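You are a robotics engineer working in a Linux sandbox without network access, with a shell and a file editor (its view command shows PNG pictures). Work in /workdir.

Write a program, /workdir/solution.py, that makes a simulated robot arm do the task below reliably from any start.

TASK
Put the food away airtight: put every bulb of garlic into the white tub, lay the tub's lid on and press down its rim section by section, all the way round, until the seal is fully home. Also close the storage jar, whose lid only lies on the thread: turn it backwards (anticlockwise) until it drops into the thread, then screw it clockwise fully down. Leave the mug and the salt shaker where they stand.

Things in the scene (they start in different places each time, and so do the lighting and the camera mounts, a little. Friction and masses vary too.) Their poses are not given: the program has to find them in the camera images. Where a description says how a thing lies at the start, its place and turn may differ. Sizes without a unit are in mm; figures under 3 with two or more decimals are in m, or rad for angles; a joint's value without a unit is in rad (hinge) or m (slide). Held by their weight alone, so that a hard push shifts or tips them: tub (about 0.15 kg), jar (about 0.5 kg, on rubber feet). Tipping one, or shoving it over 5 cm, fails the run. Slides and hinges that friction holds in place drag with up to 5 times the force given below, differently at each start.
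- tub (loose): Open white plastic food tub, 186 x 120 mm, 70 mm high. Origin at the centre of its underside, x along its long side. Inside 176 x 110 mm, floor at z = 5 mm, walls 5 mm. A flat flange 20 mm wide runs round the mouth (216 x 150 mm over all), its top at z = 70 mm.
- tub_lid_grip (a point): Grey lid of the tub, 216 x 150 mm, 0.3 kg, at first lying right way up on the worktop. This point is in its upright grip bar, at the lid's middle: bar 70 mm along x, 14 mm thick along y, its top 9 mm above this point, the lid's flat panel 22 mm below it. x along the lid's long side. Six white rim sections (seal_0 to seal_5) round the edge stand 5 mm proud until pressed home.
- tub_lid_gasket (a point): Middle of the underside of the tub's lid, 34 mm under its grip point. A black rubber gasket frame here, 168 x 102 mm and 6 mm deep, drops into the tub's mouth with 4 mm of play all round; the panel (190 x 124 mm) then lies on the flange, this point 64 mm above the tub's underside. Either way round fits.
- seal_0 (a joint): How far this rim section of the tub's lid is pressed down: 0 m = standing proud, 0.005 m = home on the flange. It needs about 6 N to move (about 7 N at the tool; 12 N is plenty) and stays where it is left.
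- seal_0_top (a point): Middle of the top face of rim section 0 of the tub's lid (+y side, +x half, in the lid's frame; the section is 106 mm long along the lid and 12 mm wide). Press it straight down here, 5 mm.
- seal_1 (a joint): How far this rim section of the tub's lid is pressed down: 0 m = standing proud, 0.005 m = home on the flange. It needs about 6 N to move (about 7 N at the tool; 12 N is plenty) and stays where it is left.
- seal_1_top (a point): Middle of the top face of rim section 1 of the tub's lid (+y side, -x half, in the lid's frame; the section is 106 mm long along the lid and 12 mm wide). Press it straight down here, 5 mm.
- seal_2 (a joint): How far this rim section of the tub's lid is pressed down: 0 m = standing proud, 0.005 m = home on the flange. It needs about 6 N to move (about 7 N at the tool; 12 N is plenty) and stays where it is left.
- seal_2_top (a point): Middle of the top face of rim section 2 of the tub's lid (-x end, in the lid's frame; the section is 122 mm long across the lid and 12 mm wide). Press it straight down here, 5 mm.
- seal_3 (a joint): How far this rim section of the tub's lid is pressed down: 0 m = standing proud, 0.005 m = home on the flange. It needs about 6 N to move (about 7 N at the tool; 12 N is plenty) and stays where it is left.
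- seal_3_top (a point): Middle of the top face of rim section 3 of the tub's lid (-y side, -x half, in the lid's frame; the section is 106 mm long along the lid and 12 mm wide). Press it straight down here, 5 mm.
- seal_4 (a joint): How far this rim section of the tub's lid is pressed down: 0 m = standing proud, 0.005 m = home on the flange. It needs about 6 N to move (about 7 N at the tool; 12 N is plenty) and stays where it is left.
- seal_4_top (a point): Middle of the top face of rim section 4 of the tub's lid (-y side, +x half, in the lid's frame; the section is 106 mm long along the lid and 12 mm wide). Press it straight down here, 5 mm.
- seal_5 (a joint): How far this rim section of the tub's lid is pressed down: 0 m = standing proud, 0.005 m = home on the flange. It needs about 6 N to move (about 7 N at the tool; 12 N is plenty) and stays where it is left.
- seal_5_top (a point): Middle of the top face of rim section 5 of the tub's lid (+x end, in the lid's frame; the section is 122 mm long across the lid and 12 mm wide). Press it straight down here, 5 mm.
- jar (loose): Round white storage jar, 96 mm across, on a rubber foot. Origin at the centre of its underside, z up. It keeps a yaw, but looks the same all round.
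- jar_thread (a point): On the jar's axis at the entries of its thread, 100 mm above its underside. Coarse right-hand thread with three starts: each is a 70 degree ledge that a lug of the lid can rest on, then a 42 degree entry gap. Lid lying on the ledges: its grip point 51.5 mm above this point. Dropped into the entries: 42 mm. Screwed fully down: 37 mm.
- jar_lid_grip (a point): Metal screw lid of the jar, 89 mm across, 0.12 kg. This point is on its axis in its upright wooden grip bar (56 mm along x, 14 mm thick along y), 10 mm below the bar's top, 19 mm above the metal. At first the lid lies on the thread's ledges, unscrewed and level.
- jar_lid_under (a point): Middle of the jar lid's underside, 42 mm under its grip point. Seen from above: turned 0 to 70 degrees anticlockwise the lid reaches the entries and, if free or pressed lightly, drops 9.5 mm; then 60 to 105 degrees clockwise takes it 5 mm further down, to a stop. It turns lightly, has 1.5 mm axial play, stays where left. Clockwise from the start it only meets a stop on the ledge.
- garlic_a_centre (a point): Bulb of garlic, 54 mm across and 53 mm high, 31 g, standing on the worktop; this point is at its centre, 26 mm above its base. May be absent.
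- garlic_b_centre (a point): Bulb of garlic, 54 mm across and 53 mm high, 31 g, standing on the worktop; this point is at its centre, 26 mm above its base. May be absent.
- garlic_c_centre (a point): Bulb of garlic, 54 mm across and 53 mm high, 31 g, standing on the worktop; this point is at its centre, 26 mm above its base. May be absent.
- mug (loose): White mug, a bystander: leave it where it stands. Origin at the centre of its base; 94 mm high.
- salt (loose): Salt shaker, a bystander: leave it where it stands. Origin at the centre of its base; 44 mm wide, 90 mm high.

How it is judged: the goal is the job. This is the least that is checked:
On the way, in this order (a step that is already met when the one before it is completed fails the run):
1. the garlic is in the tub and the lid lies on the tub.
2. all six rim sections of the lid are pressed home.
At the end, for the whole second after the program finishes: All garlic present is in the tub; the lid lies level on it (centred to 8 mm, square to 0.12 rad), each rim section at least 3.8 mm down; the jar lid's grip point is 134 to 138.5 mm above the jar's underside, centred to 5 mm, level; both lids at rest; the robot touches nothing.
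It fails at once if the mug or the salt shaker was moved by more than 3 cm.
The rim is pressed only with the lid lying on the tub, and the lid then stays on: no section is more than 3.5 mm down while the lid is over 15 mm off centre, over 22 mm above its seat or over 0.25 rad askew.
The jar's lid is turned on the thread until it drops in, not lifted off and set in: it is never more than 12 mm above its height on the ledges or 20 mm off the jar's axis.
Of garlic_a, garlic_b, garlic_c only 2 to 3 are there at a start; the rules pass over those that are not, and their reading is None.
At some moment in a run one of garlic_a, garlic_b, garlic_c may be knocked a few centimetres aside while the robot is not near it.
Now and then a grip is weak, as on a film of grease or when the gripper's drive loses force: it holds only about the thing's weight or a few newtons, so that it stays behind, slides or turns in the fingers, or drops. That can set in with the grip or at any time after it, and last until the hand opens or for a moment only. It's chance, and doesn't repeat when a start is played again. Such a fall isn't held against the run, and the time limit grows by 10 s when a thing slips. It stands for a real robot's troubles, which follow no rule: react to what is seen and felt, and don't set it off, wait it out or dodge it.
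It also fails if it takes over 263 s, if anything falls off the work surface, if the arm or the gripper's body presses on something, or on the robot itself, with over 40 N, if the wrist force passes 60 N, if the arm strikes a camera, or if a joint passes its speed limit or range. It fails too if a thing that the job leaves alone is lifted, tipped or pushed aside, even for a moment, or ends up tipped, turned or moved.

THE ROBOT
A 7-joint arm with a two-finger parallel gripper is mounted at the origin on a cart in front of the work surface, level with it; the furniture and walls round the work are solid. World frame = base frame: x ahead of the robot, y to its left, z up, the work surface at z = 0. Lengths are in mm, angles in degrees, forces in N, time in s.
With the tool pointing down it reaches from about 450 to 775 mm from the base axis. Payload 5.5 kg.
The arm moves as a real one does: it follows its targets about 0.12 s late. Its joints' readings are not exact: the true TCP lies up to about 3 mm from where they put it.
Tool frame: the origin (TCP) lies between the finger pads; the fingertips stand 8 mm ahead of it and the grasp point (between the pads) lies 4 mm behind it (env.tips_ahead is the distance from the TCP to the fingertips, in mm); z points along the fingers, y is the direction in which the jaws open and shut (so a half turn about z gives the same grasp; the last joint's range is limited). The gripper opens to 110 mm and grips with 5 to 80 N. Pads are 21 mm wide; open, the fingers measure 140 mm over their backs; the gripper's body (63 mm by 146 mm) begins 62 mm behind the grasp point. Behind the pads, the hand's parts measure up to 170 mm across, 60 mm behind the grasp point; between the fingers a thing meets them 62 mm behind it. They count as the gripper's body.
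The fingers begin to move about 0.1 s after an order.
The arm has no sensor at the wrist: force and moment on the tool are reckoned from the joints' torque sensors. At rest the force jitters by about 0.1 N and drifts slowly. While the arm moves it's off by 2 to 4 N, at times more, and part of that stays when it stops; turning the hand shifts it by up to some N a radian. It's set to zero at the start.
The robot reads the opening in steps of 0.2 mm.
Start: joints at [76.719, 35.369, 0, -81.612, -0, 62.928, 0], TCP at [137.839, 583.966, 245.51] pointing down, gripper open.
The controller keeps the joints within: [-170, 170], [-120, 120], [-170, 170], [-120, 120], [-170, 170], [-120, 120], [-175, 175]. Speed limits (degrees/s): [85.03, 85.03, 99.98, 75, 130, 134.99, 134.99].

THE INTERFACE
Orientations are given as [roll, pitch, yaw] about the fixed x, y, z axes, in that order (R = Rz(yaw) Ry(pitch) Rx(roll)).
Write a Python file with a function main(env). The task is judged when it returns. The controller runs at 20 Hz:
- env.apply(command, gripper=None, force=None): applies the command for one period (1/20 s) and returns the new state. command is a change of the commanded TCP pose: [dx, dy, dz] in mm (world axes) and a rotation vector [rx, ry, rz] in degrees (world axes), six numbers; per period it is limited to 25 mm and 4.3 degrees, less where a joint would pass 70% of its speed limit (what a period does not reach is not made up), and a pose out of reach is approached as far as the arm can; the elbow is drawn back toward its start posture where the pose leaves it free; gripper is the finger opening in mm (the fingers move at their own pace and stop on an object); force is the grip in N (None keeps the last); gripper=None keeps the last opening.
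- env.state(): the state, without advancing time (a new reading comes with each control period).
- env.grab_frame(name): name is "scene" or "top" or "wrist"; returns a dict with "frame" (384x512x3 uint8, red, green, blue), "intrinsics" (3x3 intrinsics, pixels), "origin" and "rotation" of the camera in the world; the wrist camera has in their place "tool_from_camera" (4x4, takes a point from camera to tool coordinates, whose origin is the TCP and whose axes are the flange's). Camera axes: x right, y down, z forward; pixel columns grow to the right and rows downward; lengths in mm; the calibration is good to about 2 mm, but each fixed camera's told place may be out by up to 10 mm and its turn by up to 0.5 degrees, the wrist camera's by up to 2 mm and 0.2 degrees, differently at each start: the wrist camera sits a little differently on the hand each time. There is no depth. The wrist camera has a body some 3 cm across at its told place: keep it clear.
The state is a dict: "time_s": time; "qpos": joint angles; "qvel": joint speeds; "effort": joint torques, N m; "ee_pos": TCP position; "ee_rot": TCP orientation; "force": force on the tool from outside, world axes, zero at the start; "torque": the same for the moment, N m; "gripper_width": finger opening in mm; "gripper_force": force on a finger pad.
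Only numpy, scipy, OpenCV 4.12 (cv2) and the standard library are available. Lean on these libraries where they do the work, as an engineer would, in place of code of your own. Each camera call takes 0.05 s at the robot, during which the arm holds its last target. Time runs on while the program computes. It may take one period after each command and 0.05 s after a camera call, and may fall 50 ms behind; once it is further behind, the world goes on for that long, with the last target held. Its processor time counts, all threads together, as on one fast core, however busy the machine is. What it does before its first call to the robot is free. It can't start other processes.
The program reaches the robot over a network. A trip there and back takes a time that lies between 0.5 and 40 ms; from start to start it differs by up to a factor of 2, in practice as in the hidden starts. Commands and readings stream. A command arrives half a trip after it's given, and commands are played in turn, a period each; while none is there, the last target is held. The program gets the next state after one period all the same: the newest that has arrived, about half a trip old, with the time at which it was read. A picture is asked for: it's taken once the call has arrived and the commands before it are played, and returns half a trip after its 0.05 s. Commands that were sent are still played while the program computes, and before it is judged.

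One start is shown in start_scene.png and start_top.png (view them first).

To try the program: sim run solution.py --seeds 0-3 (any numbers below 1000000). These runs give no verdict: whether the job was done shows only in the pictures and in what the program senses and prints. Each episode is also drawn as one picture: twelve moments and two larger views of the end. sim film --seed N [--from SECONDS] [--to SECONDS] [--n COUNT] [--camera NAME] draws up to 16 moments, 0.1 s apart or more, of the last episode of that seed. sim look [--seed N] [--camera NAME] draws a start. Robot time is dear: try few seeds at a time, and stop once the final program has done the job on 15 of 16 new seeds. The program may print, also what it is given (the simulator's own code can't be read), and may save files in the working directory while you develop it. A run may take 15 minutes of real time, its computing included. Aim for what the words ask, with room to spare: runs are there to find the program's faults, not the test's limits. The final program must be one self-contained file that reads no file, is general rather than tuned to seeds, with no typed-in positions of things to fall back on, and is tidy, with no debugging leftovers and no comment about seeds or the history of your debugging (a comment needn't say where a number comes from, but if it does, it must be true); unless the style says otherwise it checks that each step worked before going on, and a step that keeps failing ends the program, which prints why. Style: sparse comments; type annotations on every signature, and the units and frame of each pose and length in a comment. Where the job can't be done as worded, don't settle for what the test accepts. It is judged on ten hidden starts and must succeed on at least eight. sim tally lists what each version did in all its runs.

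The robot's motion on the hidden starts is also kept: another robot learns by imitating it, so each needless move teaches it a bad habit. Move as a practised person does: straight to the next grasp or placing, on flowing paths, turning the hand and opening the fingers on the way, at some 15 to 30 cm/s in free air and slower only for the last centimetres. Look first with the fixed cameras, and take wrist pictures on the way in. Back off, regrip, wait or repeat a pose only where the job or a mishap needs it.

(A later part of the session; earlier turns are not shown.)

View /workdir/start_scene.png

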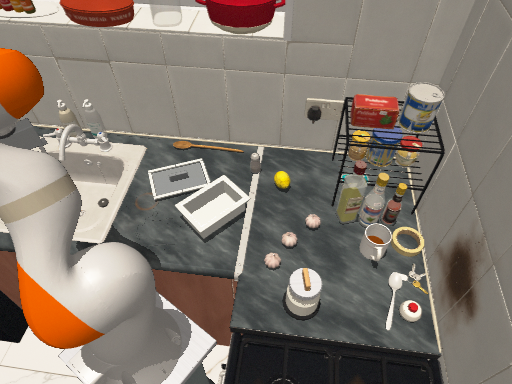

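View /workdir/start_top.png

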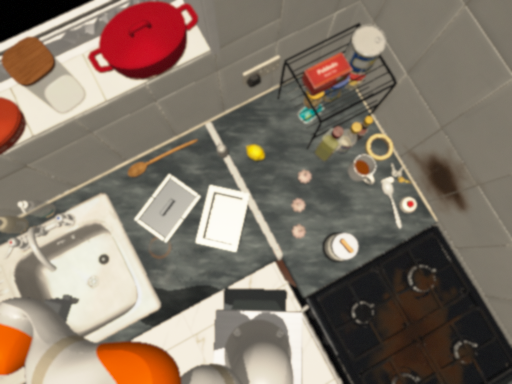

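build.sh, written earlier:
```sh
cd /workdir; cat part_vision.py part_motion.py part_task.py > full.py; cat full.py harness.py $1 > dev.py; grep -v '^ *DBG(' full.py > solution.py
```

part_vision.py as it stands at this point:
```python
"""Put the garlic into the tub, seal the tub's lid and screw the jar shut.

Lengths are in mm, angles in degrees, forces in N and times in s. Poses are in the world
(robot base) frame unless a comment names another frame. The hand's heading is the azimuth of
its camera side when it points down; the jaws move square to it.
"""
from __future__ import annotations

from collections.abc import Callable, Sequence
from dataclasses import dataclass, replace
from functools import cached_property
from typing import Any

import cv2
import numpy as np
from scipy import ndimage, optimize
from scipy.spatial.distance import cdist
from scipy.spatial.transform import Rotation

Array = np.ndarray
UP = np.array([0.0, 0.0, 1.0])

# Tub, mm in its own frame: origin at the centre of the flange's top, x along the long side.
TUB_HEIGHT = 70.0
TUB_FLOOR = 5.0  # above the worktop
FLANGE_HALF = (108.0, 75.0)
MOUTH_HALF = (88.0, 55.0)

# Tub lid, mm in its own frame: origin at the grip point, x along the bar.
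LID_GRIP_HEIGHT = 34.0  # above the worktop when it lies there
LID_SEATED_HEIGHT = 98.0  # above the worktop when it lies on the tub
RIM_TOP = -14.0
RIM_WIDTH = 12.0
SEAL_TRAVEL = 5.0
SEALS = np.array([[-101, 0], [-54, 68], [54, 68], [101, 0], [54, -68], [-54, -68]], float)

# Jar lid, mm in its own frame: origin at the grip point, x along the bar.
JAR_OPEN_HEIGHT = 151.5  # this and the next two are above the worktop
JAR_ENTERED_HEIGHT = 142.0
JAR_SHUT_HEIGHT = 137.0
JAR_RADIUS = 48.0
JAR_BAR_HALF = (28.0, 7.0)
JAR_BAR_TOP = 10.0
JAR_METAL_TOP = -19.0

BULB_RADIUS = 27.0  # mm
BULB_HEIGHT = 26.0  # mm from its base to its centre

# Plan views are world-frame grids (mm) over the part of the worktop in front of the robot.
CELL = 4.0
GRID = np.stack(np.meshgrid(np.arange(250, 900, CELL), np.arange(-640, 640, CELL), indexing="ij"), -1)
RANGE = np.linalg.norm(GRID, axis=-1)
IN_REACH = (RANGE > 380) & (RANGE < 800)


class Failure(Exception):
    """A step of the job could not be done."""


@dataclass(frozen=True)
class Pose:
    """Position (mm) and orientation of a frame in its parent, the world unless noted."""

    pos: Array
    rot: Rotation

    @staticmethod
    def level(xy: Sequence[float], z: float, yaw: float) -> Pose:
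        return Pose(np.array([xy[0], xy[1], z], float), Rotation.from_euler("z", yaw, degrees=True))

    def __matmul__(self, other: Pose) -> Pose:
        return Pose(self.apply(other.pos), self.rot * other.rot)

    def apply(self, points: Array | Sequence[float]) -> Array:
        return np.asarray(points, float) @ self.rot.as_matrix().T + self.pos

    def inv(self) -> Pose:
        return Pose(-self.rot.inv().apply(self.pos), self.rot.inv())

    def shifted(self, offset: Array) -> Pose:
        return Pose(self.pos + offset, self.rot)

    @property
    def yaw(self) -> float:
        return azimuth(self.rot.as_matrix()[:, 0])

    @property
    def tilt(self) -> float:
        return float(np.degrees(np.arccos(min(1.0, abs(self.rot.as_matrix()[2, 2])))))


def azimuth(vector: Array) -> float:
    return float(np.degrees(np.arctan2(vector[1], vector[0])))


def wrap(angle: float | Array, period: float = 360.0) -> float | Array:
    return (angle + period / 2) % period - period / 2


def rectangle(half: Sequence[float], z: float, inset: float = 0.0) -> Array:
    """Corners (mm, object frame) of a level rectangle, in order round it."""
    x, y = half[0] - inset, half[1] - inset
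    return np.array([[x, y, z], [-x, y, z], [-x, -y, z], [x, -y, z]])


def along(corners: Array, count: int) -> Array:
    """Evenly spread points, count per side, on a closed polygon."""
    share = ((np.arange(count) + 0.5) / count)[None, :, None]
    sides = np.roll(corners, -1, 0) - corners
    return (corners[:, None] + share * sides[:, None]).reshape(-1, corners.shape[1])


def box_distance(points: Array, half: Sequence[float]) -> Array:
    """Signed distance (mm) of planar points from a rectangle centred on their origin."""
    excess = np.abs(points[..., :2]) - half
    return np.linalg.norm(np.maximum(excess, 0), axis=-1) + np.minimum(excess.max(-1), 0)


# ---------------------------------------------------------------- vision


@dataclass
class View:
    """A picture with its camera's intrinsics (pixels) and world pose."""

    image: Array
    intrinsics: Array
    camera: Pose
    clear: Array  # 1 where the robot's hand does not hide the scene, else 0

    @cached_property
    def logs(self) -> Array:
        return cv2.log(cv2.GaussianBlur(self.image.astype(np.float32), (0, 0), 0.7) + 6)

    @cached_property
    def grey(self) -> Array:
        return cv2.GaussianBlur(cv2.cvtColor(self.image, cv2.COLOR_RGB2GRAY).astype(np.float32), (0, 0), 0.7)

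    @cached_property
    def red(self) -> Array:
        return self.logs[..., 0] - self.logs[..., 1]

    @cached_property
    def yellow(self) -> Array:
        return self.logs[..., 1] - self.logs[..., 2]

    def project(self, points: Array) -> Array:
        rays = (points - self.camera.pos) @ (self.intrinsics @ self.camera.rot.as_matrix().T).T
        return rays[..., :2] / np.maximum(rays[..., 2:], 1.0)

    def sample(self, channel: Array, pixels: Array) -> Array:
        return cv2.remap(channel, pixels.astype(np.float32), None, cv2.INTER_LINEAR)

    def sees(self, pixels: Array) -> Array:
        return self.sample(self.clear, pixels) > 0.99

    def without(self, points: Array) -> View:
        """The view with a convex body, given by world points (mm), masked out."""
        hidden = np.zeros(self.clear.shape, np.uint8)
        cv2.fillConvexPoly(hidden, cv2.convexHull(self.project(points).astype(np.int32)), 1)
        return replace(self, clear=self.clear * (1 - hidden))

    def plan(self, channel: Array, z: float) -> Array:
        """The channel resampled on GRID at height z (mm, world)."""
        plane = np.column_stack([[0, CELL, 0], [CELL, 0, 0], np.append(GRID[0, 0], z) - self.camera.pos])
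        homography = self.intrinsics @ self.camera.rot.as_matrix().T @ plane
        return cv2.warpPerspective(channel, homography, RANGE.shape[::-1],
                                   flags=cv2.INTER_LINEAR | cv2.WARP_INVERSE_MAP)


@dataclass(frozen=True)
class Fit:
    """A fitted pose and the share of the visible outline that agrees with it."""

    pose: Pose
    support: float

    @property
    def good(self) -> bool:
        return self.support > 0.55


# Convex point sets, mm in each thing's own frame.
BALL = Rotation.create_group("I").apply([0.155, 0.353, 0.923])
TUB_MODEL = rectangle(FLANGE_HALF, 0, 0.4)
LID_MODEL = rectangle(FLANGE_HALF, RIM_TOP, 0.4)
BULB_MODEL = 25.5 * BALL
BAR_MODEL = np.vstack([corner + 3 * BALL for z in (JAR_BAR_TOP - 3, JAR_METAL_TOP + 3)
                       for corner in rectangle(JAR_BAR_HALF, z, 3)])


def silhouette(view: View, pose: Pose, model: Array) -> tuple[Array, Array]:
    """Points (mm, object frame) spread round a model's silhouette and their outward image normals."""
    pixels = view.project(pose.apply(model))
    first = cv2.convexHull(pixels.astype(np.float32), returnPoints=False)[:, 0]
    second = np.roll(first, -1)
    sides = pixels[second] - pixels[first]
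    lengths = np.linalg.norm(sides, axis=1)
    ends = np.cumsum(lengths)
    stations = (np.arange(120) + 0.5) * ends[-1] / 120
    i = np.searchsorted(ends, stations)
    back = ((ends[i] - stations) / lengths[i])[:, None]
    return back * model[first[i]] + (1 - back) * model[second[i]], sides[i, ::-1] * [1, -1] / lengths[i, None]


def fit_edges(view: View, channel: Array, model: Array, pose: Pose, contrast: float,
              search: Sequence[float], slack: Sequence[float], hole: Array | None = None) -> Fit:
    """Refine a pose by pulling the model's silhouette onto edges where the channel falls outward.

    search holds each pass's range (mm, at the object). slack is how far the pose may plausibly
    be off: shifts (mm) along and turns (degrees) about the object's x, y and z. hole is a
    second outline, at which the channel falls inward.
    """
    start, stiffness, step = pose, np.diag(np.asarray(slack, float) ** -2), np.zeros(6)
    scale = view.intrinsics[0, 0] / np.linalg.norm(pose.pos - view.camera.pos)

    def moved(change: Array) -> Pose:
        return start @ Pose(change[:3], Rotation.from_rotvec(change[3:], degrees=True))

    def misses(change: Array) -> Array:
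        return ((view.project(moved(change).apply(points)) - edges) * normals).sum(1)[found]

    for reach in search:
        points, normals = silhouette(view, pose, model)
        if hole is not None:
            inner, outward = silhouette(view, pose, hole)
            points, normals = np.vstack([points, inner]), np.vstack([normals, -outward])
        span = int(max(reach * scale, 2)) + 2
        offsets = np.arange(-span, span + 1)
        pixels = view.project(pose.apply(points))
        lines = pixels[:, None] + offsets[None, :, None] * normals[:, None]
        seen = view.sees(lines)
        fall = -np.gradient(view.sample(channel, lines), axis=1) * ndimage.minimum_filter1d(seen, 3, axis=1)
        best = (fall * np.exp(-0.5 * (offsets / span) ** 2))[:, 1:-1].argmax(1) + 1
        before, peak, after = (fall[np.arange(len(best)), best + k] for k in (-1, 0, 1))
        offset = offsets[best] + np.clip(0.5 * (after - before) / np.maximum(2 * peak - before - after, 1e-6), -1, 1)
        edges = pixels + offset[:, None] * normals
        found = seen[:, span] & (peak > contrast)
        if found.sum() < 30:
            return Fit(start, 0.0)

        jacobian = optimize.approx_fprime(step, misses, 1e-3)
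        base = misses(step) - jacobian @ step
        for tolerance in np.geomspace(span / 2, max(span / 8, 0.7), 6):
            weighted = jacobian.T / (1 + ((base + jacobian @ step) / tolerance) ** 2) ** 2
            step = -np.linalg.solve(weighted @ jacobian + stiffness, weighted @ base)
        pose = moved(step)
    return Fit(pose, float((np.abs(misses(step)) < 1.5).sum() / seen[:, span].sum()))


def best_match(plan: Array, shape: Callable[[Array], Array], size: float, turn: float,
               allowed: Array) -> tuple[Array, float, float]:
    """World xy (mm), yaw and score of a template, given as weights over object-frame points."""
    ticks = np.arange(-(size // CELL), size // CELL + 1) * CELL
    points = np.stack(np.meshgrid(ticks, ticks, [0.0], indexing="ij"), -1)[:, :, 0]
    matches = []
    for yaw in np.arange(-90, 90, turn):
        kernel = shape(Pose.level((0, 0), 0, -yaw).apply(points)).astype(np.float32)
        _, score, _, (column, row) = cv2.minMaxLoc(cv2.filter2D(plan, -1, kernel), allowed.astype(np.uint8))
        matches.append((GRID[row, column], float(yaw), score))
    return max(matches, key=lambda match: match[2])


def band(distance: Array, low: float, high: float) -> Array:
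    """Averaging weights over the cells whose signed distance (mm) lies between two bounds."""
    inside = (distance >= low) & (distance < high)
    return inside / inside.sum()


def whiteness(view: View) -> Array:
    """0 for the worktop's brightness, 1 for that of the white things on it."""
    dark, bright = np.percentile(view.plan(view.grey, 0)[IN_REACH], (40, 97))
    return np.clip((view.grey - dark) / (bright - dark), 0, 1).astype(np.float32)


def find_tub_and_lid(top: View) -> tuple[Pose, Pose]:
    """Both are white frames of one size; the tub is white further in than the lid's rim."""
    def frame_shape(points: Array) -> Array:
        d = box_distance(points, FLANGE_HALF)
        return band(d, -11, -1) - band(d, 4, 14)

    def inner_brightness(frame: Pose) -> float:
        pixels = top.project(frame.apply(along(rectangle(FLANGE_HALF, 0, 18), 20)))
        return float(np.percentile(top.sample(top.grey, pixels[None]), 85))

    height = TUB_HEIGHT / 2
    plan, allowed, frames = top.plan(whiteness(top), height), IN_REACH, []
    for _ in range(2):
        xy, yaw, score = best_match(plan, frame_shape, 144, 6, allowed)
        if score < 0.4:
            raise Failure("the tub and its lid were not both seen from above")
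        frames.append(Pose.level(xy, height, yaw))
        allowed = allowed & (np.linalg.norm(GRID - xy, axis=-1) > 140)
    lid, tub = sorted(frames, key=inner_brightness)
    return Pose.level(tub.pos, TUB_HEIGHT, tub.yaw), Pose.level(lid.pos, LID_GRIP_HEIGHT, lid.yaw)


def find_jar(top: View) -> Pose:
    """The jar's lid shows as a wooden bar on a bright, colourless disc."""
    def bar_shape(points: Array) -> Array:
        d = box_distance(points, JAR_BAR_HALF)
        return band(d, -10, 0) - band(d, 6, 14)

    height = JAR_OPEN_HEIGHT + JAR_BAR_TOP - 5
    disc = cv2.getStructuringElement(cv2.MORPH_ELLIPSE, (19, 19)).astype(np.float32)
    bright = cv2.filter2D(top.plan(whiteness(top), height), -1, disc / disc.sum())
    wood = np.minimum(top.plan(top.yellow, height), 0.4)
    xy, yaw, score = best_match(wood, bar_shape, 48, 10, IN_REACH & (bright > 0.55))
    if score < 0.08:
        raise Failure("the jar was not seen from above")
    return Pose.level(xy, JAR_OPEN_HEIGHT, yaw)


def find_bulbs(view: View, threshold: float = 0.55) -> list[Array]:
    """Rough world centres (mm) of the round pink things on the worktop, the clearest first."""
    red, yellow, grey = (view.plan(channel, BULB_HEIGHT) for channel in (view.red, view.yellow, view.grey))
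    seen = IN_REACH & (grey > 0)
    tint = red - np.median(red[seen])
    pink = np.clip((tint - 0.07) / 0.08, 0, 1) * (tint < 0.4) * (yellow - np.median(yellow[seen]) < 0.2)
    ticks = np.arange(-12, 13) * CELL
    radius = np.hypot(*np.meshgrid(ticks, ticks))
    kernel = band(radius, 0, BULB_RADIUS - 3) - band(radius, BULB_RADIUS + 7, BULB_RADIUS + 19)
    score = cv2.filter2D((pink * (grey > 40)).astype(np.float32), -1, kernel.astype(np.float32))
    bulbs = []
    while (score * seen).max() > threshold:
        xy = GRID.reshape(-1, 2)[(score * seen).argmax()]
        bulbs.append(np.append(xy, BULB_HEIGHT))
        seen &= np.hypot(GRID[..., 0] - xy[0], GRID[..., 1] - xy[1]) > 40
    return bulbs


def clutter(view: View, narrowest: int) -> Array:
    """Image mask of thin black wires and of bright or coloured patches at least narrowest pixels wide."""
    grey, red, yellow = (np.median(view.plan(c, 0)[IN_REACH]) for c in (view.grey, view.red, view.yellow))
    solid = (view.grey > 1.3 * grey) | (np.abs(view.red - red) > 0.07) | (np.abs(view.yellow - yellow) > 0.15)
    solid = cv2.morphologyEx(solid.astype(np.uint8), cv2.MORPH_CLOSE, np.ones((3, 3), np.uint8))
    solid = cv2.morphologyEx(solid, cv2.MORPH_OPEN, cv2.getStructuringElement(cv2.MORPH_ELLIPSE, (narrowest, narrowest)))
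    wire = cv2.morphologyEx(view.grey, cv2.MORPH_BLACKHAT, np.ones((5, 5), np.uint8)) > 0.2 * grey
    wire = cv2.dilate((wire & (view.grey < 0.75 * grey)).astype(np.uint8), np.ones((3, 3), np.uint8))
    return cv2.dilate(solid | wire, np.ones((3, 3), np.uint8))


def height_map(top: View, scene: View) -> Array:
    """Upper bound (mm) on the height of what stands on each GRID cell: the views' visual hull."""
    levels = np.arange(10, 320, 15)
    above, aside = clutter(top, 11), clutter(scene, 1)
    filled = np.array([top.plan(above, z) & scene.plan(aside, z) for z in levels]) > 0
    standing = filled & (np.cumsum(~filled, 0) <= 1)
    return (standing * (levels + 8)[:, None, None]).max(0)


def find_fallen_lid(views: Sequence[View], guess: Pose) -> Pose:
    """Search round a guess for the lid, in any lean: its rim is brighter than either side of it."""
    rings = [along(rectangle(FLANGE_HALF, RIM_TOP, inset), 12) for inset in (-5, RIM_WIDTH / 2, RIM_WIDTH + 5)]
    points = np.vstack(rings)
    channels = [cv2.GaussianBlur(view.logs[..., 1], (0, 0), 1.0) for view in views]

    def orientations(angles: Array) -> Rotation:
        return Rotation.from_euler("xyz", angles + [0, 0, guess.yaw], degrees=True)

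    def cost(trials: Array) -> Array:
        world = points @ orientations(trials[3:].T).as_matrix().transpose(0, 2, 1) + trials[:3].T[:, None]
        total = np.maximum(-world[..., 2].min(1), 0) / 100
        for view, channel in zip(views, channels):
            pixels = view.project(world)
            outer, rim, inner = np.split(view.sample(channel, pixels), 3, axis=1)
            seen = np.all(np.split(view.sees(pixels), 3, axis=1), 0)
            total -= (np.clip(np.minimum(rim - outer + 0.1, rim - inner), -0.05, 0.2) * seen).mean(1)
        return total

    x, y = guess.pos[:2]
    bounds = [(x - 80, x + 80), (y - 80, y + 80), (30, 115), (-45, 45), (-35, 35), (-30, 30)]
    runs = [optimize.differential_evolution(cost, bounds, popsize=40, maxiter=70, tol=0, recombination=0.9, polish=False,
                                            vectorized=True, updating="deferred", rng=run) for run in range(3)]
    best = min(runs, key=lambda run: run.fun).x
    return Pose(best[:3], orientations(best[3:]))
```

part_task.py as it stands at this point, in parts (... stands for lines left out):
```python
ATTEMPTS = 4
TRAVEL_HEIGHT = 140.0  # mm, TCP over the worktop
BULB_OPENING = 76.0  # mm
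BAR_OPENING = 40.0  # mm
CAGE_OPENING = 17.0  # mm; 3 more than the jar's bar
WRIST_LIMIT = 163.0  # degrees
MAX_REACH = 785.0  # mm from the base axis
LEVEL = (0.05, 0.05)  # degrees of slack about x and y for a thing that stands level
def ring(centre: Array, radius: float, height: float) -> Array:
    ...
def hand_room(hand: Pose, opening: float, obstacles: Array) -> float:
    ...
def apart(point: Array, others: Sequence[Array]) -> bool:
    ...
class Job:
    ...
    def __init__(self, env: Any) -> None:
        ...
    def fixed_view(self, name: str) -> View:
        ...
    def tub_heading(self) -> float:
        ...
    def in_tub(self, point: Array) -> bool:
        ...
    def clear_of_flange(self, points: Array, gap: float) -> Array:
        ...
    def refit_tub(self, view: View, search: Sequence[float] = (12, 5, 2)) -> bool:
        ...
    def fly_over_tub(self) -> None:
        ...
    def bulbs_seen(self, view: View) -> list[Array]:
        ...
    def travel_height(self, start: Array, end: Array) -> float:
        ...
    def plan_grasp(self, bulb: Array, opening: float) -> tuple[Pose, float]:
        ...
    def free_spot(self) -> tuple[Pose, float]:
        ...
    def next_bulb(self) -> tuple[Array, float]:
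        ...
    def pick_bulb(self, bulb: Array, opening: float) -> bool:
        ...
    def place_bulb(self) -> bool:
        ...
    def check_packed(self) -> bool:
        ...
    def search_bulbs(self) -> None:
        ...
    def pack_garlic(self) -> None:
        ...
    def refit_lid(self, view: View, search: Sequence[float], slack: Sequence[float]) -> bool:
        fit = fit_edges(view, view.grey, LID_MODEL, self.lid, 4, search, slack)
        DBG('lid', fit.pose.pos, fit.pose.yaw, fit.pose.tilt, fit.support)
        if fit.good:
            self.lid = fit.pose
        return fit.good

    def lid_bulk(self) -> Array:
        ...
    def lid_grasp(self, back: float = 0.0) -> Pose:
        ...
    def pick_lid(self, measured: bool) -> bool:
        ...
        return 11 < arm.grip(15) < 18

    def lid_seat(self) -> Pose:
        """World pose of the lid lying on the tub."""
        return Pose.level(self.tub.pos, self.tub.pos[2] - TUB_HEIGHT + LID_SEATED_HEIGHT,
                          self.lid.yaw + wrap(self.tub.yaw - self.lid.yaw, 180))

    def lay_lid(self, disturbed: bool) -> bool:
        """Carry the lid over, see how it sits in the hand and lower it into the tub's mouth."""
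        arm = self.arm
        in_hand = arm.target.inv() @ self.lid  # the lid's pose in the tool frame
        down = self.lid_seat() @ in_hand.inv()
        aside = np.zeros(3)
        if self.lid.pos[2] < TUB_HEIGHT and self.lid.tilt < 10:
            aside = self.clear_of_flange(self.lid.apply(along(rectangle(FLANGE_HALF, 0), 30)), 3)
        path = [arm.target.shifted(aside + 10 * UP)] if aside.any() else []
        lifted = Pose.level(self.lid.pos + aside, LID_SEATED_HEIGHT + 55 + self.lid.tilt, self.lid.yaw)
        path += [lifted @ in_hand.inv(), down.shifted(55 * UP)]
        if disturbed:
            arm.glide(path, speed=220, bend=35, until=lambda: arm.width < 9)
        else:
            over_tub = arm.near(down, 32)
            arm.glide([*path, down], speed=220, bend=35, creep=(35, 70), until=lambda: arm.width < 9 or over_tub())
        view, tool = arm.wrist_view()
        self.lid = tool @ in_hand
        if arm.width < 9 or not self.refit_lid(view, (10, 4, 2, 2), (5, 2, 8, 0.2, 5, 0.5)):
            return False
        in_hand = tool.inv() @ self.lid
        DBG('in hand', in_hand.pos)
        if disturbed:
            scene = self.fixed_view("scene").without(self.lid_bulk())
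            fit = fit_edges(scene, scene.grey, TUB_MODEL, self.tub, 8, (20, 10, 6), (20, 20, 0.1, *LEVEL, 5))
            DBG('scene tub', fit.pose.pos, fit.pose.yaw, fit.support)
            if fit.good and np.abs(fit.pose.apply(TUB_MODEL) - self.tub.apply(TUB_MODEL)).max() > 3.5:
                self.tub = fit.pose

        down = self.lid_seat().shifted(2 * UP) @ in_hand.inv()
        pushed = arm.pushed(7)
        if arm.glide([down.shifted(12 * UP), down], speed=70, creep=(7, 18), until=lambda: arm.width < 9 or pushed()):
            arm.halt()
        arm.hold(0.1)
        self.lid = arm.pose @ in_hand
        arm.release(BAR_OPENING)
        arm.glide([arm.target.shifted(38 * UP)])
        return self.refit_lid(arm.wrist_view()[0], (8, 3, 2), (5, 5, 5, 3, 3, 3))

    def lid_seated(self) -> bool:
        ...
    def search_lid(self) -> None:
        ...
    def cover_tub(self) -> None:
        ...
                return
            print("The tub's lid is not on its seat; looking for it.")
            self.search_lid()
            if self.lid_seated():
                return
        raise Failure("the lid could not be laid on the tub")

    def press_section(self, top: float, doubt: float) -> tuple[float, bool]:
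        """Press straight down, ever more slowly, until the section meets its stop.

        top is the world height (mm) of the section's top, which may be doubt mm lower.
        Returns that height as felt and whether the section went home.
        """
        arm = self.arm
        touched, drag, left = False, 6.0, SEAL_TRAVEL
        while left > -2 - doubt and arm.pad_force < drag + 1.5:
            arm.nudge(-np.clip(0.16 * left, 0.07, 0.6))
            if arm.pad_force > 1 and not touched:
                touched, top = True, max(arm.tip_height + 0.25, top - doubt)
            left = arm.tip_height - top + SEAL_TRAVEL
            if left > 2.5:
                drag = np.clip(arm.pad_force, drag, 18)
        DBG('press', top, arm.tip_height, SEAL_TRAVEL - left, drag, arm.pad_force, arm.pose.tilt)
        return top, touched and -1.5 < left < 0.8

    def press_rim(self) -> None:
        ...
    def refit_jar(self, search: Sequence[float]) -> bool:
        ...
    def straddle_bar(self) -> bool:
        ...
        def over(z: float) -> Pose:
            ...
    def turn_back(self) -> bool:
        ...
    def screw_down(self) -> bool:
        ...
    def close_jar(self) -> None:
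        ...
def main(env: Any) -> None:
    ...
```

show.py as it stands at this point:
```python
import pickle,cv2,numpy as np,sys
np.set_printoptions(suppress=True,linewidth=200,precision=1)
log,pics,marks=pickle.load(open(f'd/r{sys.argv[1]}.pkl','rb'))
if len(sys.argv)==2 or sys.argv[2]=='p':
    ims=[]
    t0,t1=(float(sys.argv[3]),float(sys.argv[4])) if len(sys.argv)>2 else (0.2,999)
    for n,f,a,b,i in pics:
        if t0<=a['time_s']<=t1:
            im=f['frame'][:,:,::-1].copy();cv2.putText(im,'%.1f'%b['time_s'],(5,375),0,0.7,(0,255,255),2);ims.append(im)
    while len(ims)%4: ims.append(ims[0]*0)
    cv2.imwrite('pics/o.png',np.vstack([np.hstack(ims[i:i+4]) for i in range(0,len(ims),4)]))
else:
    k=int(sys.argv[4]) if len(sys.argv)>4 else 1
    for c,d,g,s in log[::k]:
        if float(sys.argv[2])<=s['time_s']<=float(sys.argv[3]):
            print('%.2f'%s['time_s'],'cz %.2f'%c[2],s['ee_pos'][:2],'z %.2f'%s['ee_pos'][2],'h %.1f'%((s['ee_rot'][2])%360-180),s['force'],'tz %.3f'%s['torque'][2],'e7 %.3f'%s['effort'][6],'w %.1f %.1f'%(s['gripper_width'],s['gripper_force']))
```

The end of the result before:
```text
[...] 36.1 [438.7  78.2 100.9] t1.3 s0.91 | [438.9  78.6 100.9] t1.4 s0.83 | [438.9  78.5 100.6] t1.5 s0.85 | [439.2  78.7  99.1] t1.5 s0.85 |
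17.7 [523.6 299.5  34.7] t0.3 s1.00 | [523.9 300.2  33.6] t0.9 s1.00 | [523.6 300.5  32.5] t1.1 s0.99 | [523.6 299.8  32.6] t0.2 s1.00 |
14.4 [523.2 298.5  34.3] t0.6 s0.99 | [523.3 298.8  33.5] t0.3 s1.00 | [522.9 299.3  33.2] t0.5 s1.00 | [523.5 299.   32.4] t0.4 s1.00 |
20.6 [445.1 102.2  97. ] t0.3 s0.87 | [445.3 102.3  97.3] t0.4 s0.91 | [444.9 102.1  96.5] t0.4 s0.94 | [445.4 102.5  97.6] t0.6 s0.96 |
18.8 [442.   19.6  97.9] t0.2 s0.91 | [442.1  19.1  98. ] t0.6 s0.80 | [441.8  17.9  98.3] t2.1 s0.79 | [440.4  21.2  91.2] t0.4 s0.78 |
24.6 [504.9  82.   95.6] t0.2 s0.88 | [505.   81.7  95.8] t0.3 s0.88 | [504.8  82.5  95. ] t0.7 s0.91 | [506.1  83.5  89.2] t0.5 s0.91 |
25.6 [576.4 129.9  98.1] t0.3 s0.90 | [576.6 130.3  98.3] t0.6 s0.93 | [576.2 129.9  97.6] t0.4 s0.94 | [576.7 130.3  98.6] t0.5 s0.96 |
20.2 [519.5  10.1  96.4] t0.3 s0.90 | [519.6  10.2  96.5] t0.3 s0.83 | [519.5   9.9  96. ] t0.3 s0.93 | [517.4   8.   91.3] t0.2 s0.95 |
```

```bash
cd /workdir; cat > t12.py <<'E'
exec(open('t5.py').read())
import time
cv2.setNumThreads(1)
cases=[('3545_534',25.8,(445.2,79,100.8,-6.7)),('3545_534',29.9,(444.7,78,101,-6)),('3545_534',36.1,(438.8,78,101,-6)),('3545_534',17.7,(523.6,299.5,34,-42))]
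H=rectangle(FLANGE_HALF,-14,11.6)
rng=np.random.default_rng(0)
for k,t,g in cases:
    pics=load(k)[1];v=at(pics,t);sc=at(pics,t,'scene');P=Pose.level(g,g[2],g[3])
    for h in(None,H):
        e=[np.linalg.norm(fit_edges(v,v.grey,LID_MODEL,Pose.level(P.pos[:2]+rng.uniform(-7,7,2),g[2]+rng.uniform(-5,5),g[3]+rng.uniform(-2,2)),4,(8,4,2,2),(5,5,8,5,5,3),h).pose.pos-P.pos) for _ in range(30)]
        print(t,h is not None,np.mean(np.array(e)<2.5))
    for i in range(3):
        t0=time.process_time();L=find_fallen_lid([v],P.shifted(rng.uniform(-30,30,3)));t0=time.process_time()-t0
        f=fit_edges(v,v.grey,LID_MODEL,L,4,(8,4,2,2),(5,5,8,5,5,3),H)
        print('  DE',L.pos-P.pos,round(L.tilt,1),f.pose.pos-P.pos,round(f.pose.tilt,1),round(f.support,2),round(t0,2))
E
python3 t12.py
```

```text
25.8 False 0.5333333333333333
25.8 True 0.7666666666666667
  DE [ 9.86 -0.56  0.51] 9.5 [10.25 -0.38  2.76] 4.6 0.77 1.3
  DE [ 8.68 -0.82 -1.15] 8.9 [0.37 0.36 0.15] 1.6 0.8 1.31
  DE [ 9.05 -1.31 -6.29] 8.9 [0.38 0.38 0.13] 1.6 0.8 1.28
29.9 False 0.5666666666666667
29.9 True 0.7666666666666667
  DE [ 5.56 -0.45 -0.36] 4.3 [10.49 -0.71  2.87] 4.6 0.73 1.39
  DE [5.05 3.28 7.41] 5.3 [10.53 -0.43  2.77] 4.6 0.72 0.91
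  DE [ 9.09  0.23 -2.01] 10.1 [10.6  -0.25  2.49] 4.8 0.73 1.06
36.1 False 0.8666666666666667
36.1 True 0.9
  DE [ 6.17  2.48 12.47] 3.5 [ 0.31  0.93 -0.07] 1.7 0.82 1.36
  DE [5.67 2.25 9.31] 3.7 [ 0.34  0.96 -0.09] 1.8 0.82 1.17
  DE [ 5.94  1.87 11.55] 1.9 [ 0.33  0.97 -0.08] 1.8 0.82 0.86
17.7 False 1.0
17.7 True 1.0
  DE [2.73 1.34 6.79] 4.3 [ 0.41  0.76 -0.41] 1.2 1.0 0.82
  DE [-2.62  5.04 -3.6 ] 4.6 [ 0.53  0.92 -0.51] 1.6 1.0 1.43
  DE [ 5.66  0.16 -3.26] 7.3 [ 0.75  1.1  -0.57] 2.1 0.99 1.21
```

```bash
cd /workdir; python3 - <<'E'
s=open('part_vision.py').read()
s=s.replace("BULB_MODEL =","LID_HOLE = rectangle(FLANGE_HALF, RIM_TOP, RIM_WIDTH - 0.4)\nBULB_MODEL =")
a=s.index("def find_fallen_lid")
s=s[:a]+'''def find_fallen_lid(views: Sequence[View], guess: Pose) -> Fit:
    """Search round a guess for the lid, in any lean, and refine it in the first view.

    The rim is brighter than the panel everywhere, but brighter than its surroundings only off the tub.
    """
    points = np.vstack([along(rectangle(FLANGE_HALF, RIM_TOP, inset), 10) for inset in (-4, 3, 9, 15, 24)])

    def costs(positions: Array, rotations: Rotation) -> Array:
        world = points @ rotations.as_matrix().transpose(0, 2, 1) + positions[:, None]
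        total = np.maximum(10 - world[..., 2].min(1), 0) / 100
        for view in views:
            pixels = view.project(world)
            outside, edge, rim, panel, inside = np.split(view.sample(view.light, pixels), 5, axis=1)
            seen = np.split(view.sees(pixels), 5, axis=1)[2]
            steps = np.clip([rim - panel, np.minimum(edge, rim) - inside, edge - outside], -0.05, 0.2)
            total -= ((steps[0] + steps[1] + 0.5 * steps[2]) * seen).mean(1)
        return total

    def turned(angles: Array) -> Rotation:
        return Rotation.from_euler("xyz", angles + [0, 0, guess.yaw], degrees=True)

    x, y = guess.pos[:2]
    bounds = [(x - 80, x + 80), (y - 80, y + 80), (30, 115), (-45, 45), (-35, 35), (-30, 30)]
    starts = [guess]
    for run in range(3):
        best = optimize.differential_evolution(lambda t: costs(t[:3].T, turned(t[3:].T)), bounds, popsize=40, maxiter=60,
                                               tol=0, recombination=0.9, polish=False, vectorized=True,
                                               updating="deferred", rng=run).x
        starts.append(Pose(best[:3], turned(best[3:])))
    fits = [fit_edges(views[0], views[0].grey, LID_MODEL, start, 4, (6, 3, 2, 2), (10, 10, 15, 15, 15, 5), LID_HOLE)
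            for start in starts]
    ranks = costs(np.array([fit.pose.pos for fit in fits]), Rotation.concatenate([fit.pose.rot for fit in fits]))
    return fits[ranks.argmin()]
'''
s=s.replace('''    @cached_property
    def red(''','''    @cached_property
    def light(self) -> Array:
        return cv2.log(self.grey + 6)

    @cached_property
    def red(''')
open('part_vision.py','w').write(s)

s=open('part_task.py').read()
s=s.replace("fit = fit_edges(view, view.grey, LID_MODEL, self.lid, 4, search, slack)","fit = fit_edges(view, view.grey, LID_MODEL, self.lid, 4, search, slack, LID_HOLE)")
a=s.index("    def lay_lid"); b=s.index("    def press_section")
s=s[:a]+'''    def lay_lid(self, goal: Pose) -> bool:
        """Carry the lid to a world pose, see on the way down how it sits in the hand, and let go."""
        arm = self.arm
        in_hand = arm.target.inv() @ self.lid  # the lid's pose in the tool frame
        aside = np.zeros(3)
        if self.lid.pos[2] < TUB_HEIGHT and self.lid.tilt < 10:
            aside = self.clear_of_flange(self.lid.apply(along(rectangle(FLANGE_HALF, 0), 30)), 3)
        path = [self.lid.shifted(aside + 10 * UP)] if aside.any() else []
        height = LID_SEATED_HEIGHT + 55
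        path += [Pose.level(self.lid.pos + aside, height + self.lid.tilt, self.lid.yaw), at_height(goal, height), goal]
        path = [pose @ in_hand.inv() for pose in path]
        for stage in (at_height(goal, height), goal)[np.linalg.norm(self.lid.pos - goal.pos) > 45:]:
            pass
        reached = [False]

        def stop() -> bool:
            reached[0] |= arm.target.pos[2] > path[-1].pos[2] + 36
            return arm.width < 9 or (reached[0] and arm.near(path[-1], 32)())

        arm.glide(path, speed=220, bend=35, creep=(35, 70), until=stop)
        view, tool = arm.wrist_view()
        self.lid = tool @ in_hand
        if arm.width < 9 or not self.refit_lid(view, (10, 4, 2, 2), (5, 2, 8, 0.2, 5, 0.5)):
            return False
        in_hand = tool.inv() @ self.lid
        DBG('in hand', in_hand.pos)

        down = goal.shifted(2 * UP) @ in_hand.inv()
        pushed = arm.pushed(7)
        if arm.glide([down.shifted(12 * UP), down], speed=70, creep=(7, 18), until=lambda: arm.width < 9 or pushed()):
            arm.halt()
        arm.hold(0.1)
        self.lid = arm.pose @ in_hand
        arm.release(BAR_OPENING)
        arm.glide([arm.target.shifted(38 * UP)])
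        return self.refit_lid(arm.wrist_view()[0], (5, 3, 2), (5, 5, 5, 3, 3, 3))

    def lid_seated(self) -> bool:
        error = self.lid_seat().inv() @ self.lid
        DBG('seated', error.pos, error.tilt, error.yaw)
        return bool(np.all(np.abs(error.pos) < (6, 6, 3.5)) and error.tilt < 1.3 and abs(error.yaw) < 5)

    def search_lid(self) -> None:
        """Find the lid again after a mishap."""
        arm = self.arm
        arm.opening = BAR_OPENING
        for height in (200, 270):
            arm.glide([hand_pose(arm.target.pos, height, arm.heading)])
            arm.hold(0.2)
            fit = find_fallen_lid([arm.wrist_view()[0], self.fixed_view("scene")], self.lid)
            DBG('fallen', fit.pose.pos, fit.pose.yaw, fit.pose.tilt, fit.support)
            self.lid = fit.pose
            if fit.good:
                return
        raise Failure("the tub's lid could not be found again")

    def recheck_tub(self) -> bool:
        """Look whether the lid has pushed the tub; False if it hides too much of it."""
        arm = self.arm
        arm.glide([hand_pose(self.tub.pos, 220, self.tub_heading())])
        arm.hold(0.1)
        return self.refit_tub(arm.wrist_view()[0].without(self.lid_bulk()), (30, 12, 4, 2))

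    def cover_tub(self) -> None:
        measured, blind, home = False, 0, None
        for _ in range(ATTEMPTS + 1):
            picked = self.pick_lid(measured)
            home = home or self.lid
            if picked and self.lay_lid(self.lid_seat() if blind < 2 else home) and blind < 2 and self.lid_seated():
                return
            print("The tub's lid is not on its seat; looking for it.")
            self.search_lid()
            if self.lid_seated():
                return
            measured = True
            if blind >= 2 or np.linalg.norm(self.lid.pos - home.pos) > 15:
                blind = 0 if self.recheck_tub() else blind + 1
        raise Failure("the lid could not be laid on the tub")

'''+s[b:]
s=s.replace('''        for stage in (at_height(goal, height), goal)[np.linalg.norm(self.lid.pos - goal.pos) > 45:]:
            pass
''','')
open('part_task.py','w').write(s)
E
cat > x_drop.py <<'E'

_FR={3572:0.45,3329:0.62,3389:0.8,3330:0.93,3458:0.25,3317:0.55,3588:0.72,3545:0.35}
def _main(env):
    cv2.setNumThreads(1)
    job=Job(env); job.fly_over_tub()
    fr=_FR[int(env.pics[0][1]['origin'][0]*10)]; a=job.lid.pos[:2].copy(); b=job.tub.pos[:2].copy(); st={'n':0}
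    def hook(s,c,g,f):
        u=(s.s['ee_pos'][:2]-a)@(b-a)/((b-a)@(b-a))
        if g==0 and 12<s.s['gripper_width']<16 and u>fr and st['n']==0: st['n']=1; DBG('DROP',fr)
        if 0<st['n']<5: st['n']+=1; g=22
        return c,g,f
    env.hook=hook
    job.arm.glide([hand_pose(job.tub.pos,160,job.tub_heading())]);job.arm.hold(.1);job.refit_tub(job.arm.wrist_view()[0])
    job.cover_tub(); print('OK')
E
sh build.sh x_drop.py; sim run dev.py --seeds 4,5,6,9 | grep -v "  bulb"
```

```text
seed 4: ran (13.07 s, 2.4 s of it while the program computed)
  peaks (forces smoothed over 0.04 s; joint_speed as a share of its limit): {'wrist_N': 5.94, 'joint_speed': 0.39}
  printed:
    2.65 tub [504.67  81.7   68.78] -9.95 1.0
    3.32 tub [505.08  81.55  68.72] -9.9 0.95
    4.42 lid [509.13 346.97  31.65] 51.8 0.01 1.0
    7.14 DROP 0.45
    The tub's lid is not on its seat; looking for it.
    8.26 fallen [509.    78.97  68.95] -11.97 6.06 0.39
    10.37 fallen [510.12  80.72  67.89] -12.41 9.3 0.38
    Traceback (most recent call last):
      File "/workdir/dev.py", line 1130, in main
        try: _main(_E)
             ~~~~~^^^^
      File "/workdir/dev.py", line 1149, in _main
        job.cover_tub(); print('OK')
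        ~~~~~~~~~~~~~^^
      File "/workdir/dev.py", line 959, in cover_tub
        self.search_lid()
        ~~~~~~~~~~~~~~~^^
      File "/workdir/dev.py", line 942, in search_lid
        raise Failure("the tub's lid could not be found again")
    program.Failure: the tub's lid could not be found again
    
    log 3572_442
seed 5: ran (18.52 s, 2.58 s of it while the program computed)
  peaks (forces smoothed over 0.04 s; joint_speed as a share of its limit): {'wrist_N': 5.0, 'joint_speed': 0.62}
  printed:
    2.88 tub [598.89 116.07  69.99] -5.46 0.99
    3.54 tub [599.32 115.97  69.79] -5.4 1.0
    4.86 lid [422.41 335.8   32.02] -82.37 0.0 1.0
    7.88 DROP 0.62
    The tub's lid is not on its seat; looking for it.
    9.03 fallen [561.25 158.4  102.32] -18.28 1.74 0.91
    9.03 seated [-41.89  38.66   4.52] 1.74 -12.88
    10.71 tub [599.71 114.68  70.01] -3.64 0.95
    13.12 lid [597.01 117.08 136.11] -4.73 0.91 0.94
    13.12 in hand [ 0.2  -0.27 -5.98]
    14.79 lid [599.62 115.86  96.37] -3.6 1.52 0.94
    14.79 seated [-0.17  1.18 -1.64] 1.52 0.04
    The tub's lid is not on its seat; looking for it.
    15.70 fallen [599.86 115.27  97.21] -3.57 0.9 0.89
    15.70 seated [ 0.11  0.6  -0.81] 0.9 0.07
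    OK
    log 3329_437
seed 6: ran (11.44 s, 1.27 s of it while the program computed)
  peaks (forces smoothed over 0.04 s; joint_speed as a share of its limit): {'wrist_N': 5.43, 'joint_speed': 0.4}
  printed:
    2.38 tub [478.9  197.8   71.75] -2.89 1.0
    3.00 tub [480.27 195.94  71.95] -3.19 1.0
    3.87 lid [488.32 393.65  35.12] -23.51 0.01 0.99
    6.73 DROP 0.8
    6.93 lid [478.45 198.7  101.02] -3.75 0.13 0.95
    6.93 in hand [ 2.01 -2.55 30.76]
    8.10 lid [477.07 197.01  95.71] -3.2 2.58 0.7
    8.10 seated [-3.26  0.89 -4.24] 2.58 -0.0
    The tub's lid is not on its seat; looking for it.
    8.82 fallen [476.02 197.84  99.09] -3.81 0.25 0.83
    8.82 seated [-4.35  1.65 -0.86] 0.25 -0.62
    OK
    log 3389_259
seed 9: ran (10.79 s, 0.23 s of it while the program computed)
  peaks (forces smoothed over 0.04 s; joint_speed as a share of its limit): {'wrist_N': 27.26, 'joint_speed': 0.31}
  printed:
    2.80 tub [577.28 128.72  71.12] 5.82 0.98
    3.42 tub [576.83 129.51  70.85] 5.99 1.0
    4.58 lid [460.46 377.37  33.84] 55.26 0.01 1.0
    7.89 DROP 0.93
    7.99 lid [573.98 132.91 136.93] 6.91 0.27 0.95
    7.99 in hand [ 0.87 -0.74 -6.14]
    9.25 lid [575.24 129.76  98.28] 6.05 0.36 0.96
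    9.25 seated [-1.56  0.42 -0.56] 0.36 0.06
    OK
    log 3330_411
seed 4 drawn, picture: /workdir/pics/film_33_4.png
seed 5 drawn, picture: /workdir/pics/film_33_5.png
seed 6 drawn, picture: /workdir/pics/film_33_6.png
seed 9 drawn, picture: /workdir/pics/film_33_9.png
4 run
```

```bash
cd /workdir; cat > t13.py <<'E'
exec(open('t5.py').read())
ims=[]
for k,ts in(('3572_442',(8.3,10.4)),('3329_437',(9.1,10.7)),('3389_259',(6.9,8.8))):
    pics=load(k)[1]; ims.append(np.hstack([at(pics,ts[0]).image,at(pics,ts[1]).image,at(pics,ts[0],'scene').image])[...,::-1])
cv2.imwrite('pics/o.png',np.vstack(ims))
E
python3 t13.py; python3 show.py 3330_411 7.8 8.9; python3 show.py 3572_442 7.0 7.8; wc -l full.py
```

View /workdir/pics/o.png

```text
7.84 cz 134.31 [568.  148.8] z 143.61 h 9.8 [-1.9 -4.7 -3.7] tz -0.387 e7 -0.686 w 14.0 15.0
7.89 cz 129.55 [571.1 141.9] z 139.96 h 8.5 [-2.  -3.6 -4.9] tz -0.297 e7 -0.618 w 14.0 15.0
7.94 cz 125.95 [573.4 137. ] z 135.50 h 7.5 [-1.6 -3.1 -4.9] tz -0.235 e7 -0.575 w 14.0 15.0
7.99 cz 122.54 [574.7 133.9] z 131.10 h 6.9 [-2.9 -3.7 -5.6] tz -0.376 e7 -0.556 w 14.0 15.0
8.10 cz 119.05 [576.  130.9] z 124.26 h 6.3 [-3.3 -4.1 -1.8] tz -0.445 e7 -0.507 w 20.8 0.0
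8.15 cz 115.56 [576.4 130.5] z 122.24 h 6.2 [-4.  -2.1  0.3] tz -0.382 e7 -0.341 w 21.5 0.0
8.20 cz 112.06 [576.7 130.4] z 119.56 h 6.1 [-5.  -2.2 -0.4] tz -0.455 e7 -0.425 w 21.8 0.0
8.25 cz 108.57 [576.9 130.4] z 116.40 h 6.1 [-3.2 -2.2  0. ] tz -0.345 e7 -0.362 w 22.0 0.0
8.30 cz 105.07 [577.1 130.3] z 113.04 h 6.1 [-2.1 -5.6  0.8] tz -0.388 e7 -0.380 w 15.2 0.6
8.35 cz 102.36 [577.6 130.4] z 110.15 h 6.0 [-8.2 -5.  29.6] tz -0.476 e7 -0.468 w 13.8 15.0
8.40 cz 110.15 [578.  130.4] z 107.31 h 6.0 [-3.5 -3.  24.9] tz -0.293 e7 -0.271 w 13.8 15.0
8.45 cz 110.15 [577.9 130.4] z 106.99 h 6.0 [-3.  -2.6 -8.3] tz -0.387 e7 -0.301 w 13.8 15.0
8.50 cz 110.15 [577.5 130.3] z 108.20 h 6.0 [-4.  -2.9 -4.8] tz -0.451 e7 -0.442 w 13.8 15.0
8.55 cz 110.15 [577.5 130.3] z 109.22 h 6.0 [-3.8 -2.7 -5.2] tz -0.430 e7 -0.414 w 13.8 15.0
8.60 cz 110.15 [577.5 130.3] z 109.70 h 6.0 [-3.6 -1.7 -5.3] tz -0.335 e7 -0.382 w 13.8 15.0
8.65 cz 110.15 [577.6 130.3] z 109.96 h 6.0 [-4.  -1.7 -1.6] tz -0.357 e7 -0.348 w 20.8 0.0
8.70 cz 110.15 [577.6 130.4] z 110.08 h 6.0 [-3.8 -1.6 -1.8] tz -0.345 e7 -0.352 w 32.7 0.0
8.75 cz 110.15 [577.6 130.4] z 110.11 h 6.0 [-3.6 -1.8 -1.6] tz -0.330 e7 -0.320 w 37.5 0.0
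8.80 cz 111.03 [577.6 130.4] z 110.14 h 6.0 [-3.7 -1.8 -1.8] tz -0.315 e7 -0.334 w 39.2 0.0
8.85 cz 113.65 [577.5 130.3] z 110.39 h 6.0 [-3.3 -1.4 -2.5] tz -0.305 e7 -0.321 w 39.7 0.0
8.90 cz 118.02 [577.5 130.3] z 111.45 h 6.0 [-2.6 -1.9 -3.2] tz -0.293 e7 -0.276 w 39.9 0.0
7.04 cz 147.00 [507.5 237.5] z 146.86 h 26.4 [-0.1  4.3 -3.3] tz 0.116 e7 0.143 w 14.0 15.0
7.09 cz 147.00 [507.4 226.5] z 146.86 h 23.8 [ 0.8  3.9 -3.9] tz 0.075 e7 0.089 w 14.0 15.0
7.14 cz 147.00 [507.2 215.5] z 146.87 h 21.3 [ 1.7  4.4 -3.9] tz 0.054 e7 0.059 w 14.0 15.0
7.19 cz 147.00 [507.  204.6] z 146.87 h 18.7 [ 1.4  4.5 -4.2] tz 0.071 e7 0.078 w 14.0 15.0
7.24 cz 147.00 [506.9 193.6] z 146.87 h 16.2 [ 0.8  4.9 -3.1] tz 0.144 e7 0.165 w 14.0 15.0
7.29 cz 147.00 [506.8 182.6] z 146.94 h 13.6 [3.1 5.3 0.2] tz 0.064 e7 0.041 w 18.1 0.0
7.34 cz 147.00 [506.6 171.6] z 146.98 h 11.0 [ 0.8  6.3 -0.3] tz 0.215 e7 0.278 w 20.6 0.0
7.39 cz 147.00 [506.5 160.6] z 147.00 h 8.5 [1.2 5.4 0. ] tz 0.193 e7 0.213 w 21.5 0.0
7.44 cz 147.00 [506.4 149.8] z 147.05 h 5.9 [0.5 4.9 0.1] tz 0.169 e7 0.195 w 21.5 0.0
7.49 cz 146.92 [506.2 138.6] z 147.02 h 3.4 [ 0.7  6.  -0.8] tz 0.241 e7 0.259 w 15.0 0.0
7.54 cz 145.33 [506.  127.6] z 146.96 h 0.8 [2.  5.2 0.2] tz 0.178 e7 0.139 w 5.3 0.0
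7.66 cz 156.00 [505.6 107.3] z 145.90 h -3.8 [ 2.1  2.3 -4.1] tz 0.208 e7 -0.263 w 0.5 0.0
7.71 cz 167.44 [505.3 104.5] z 148.54 h -4.5 [ 2.5  3.9 -4.7] tz 0.175 e7 0.156 w 0.5 0.0
7.76 cz 177.24 [505.2 103.5] z 155.53 h -4.7 [ 3.5  5.4 -3.3] tz 0.184 e7 0.144 w 7.3 0.0
1109 full.py
```

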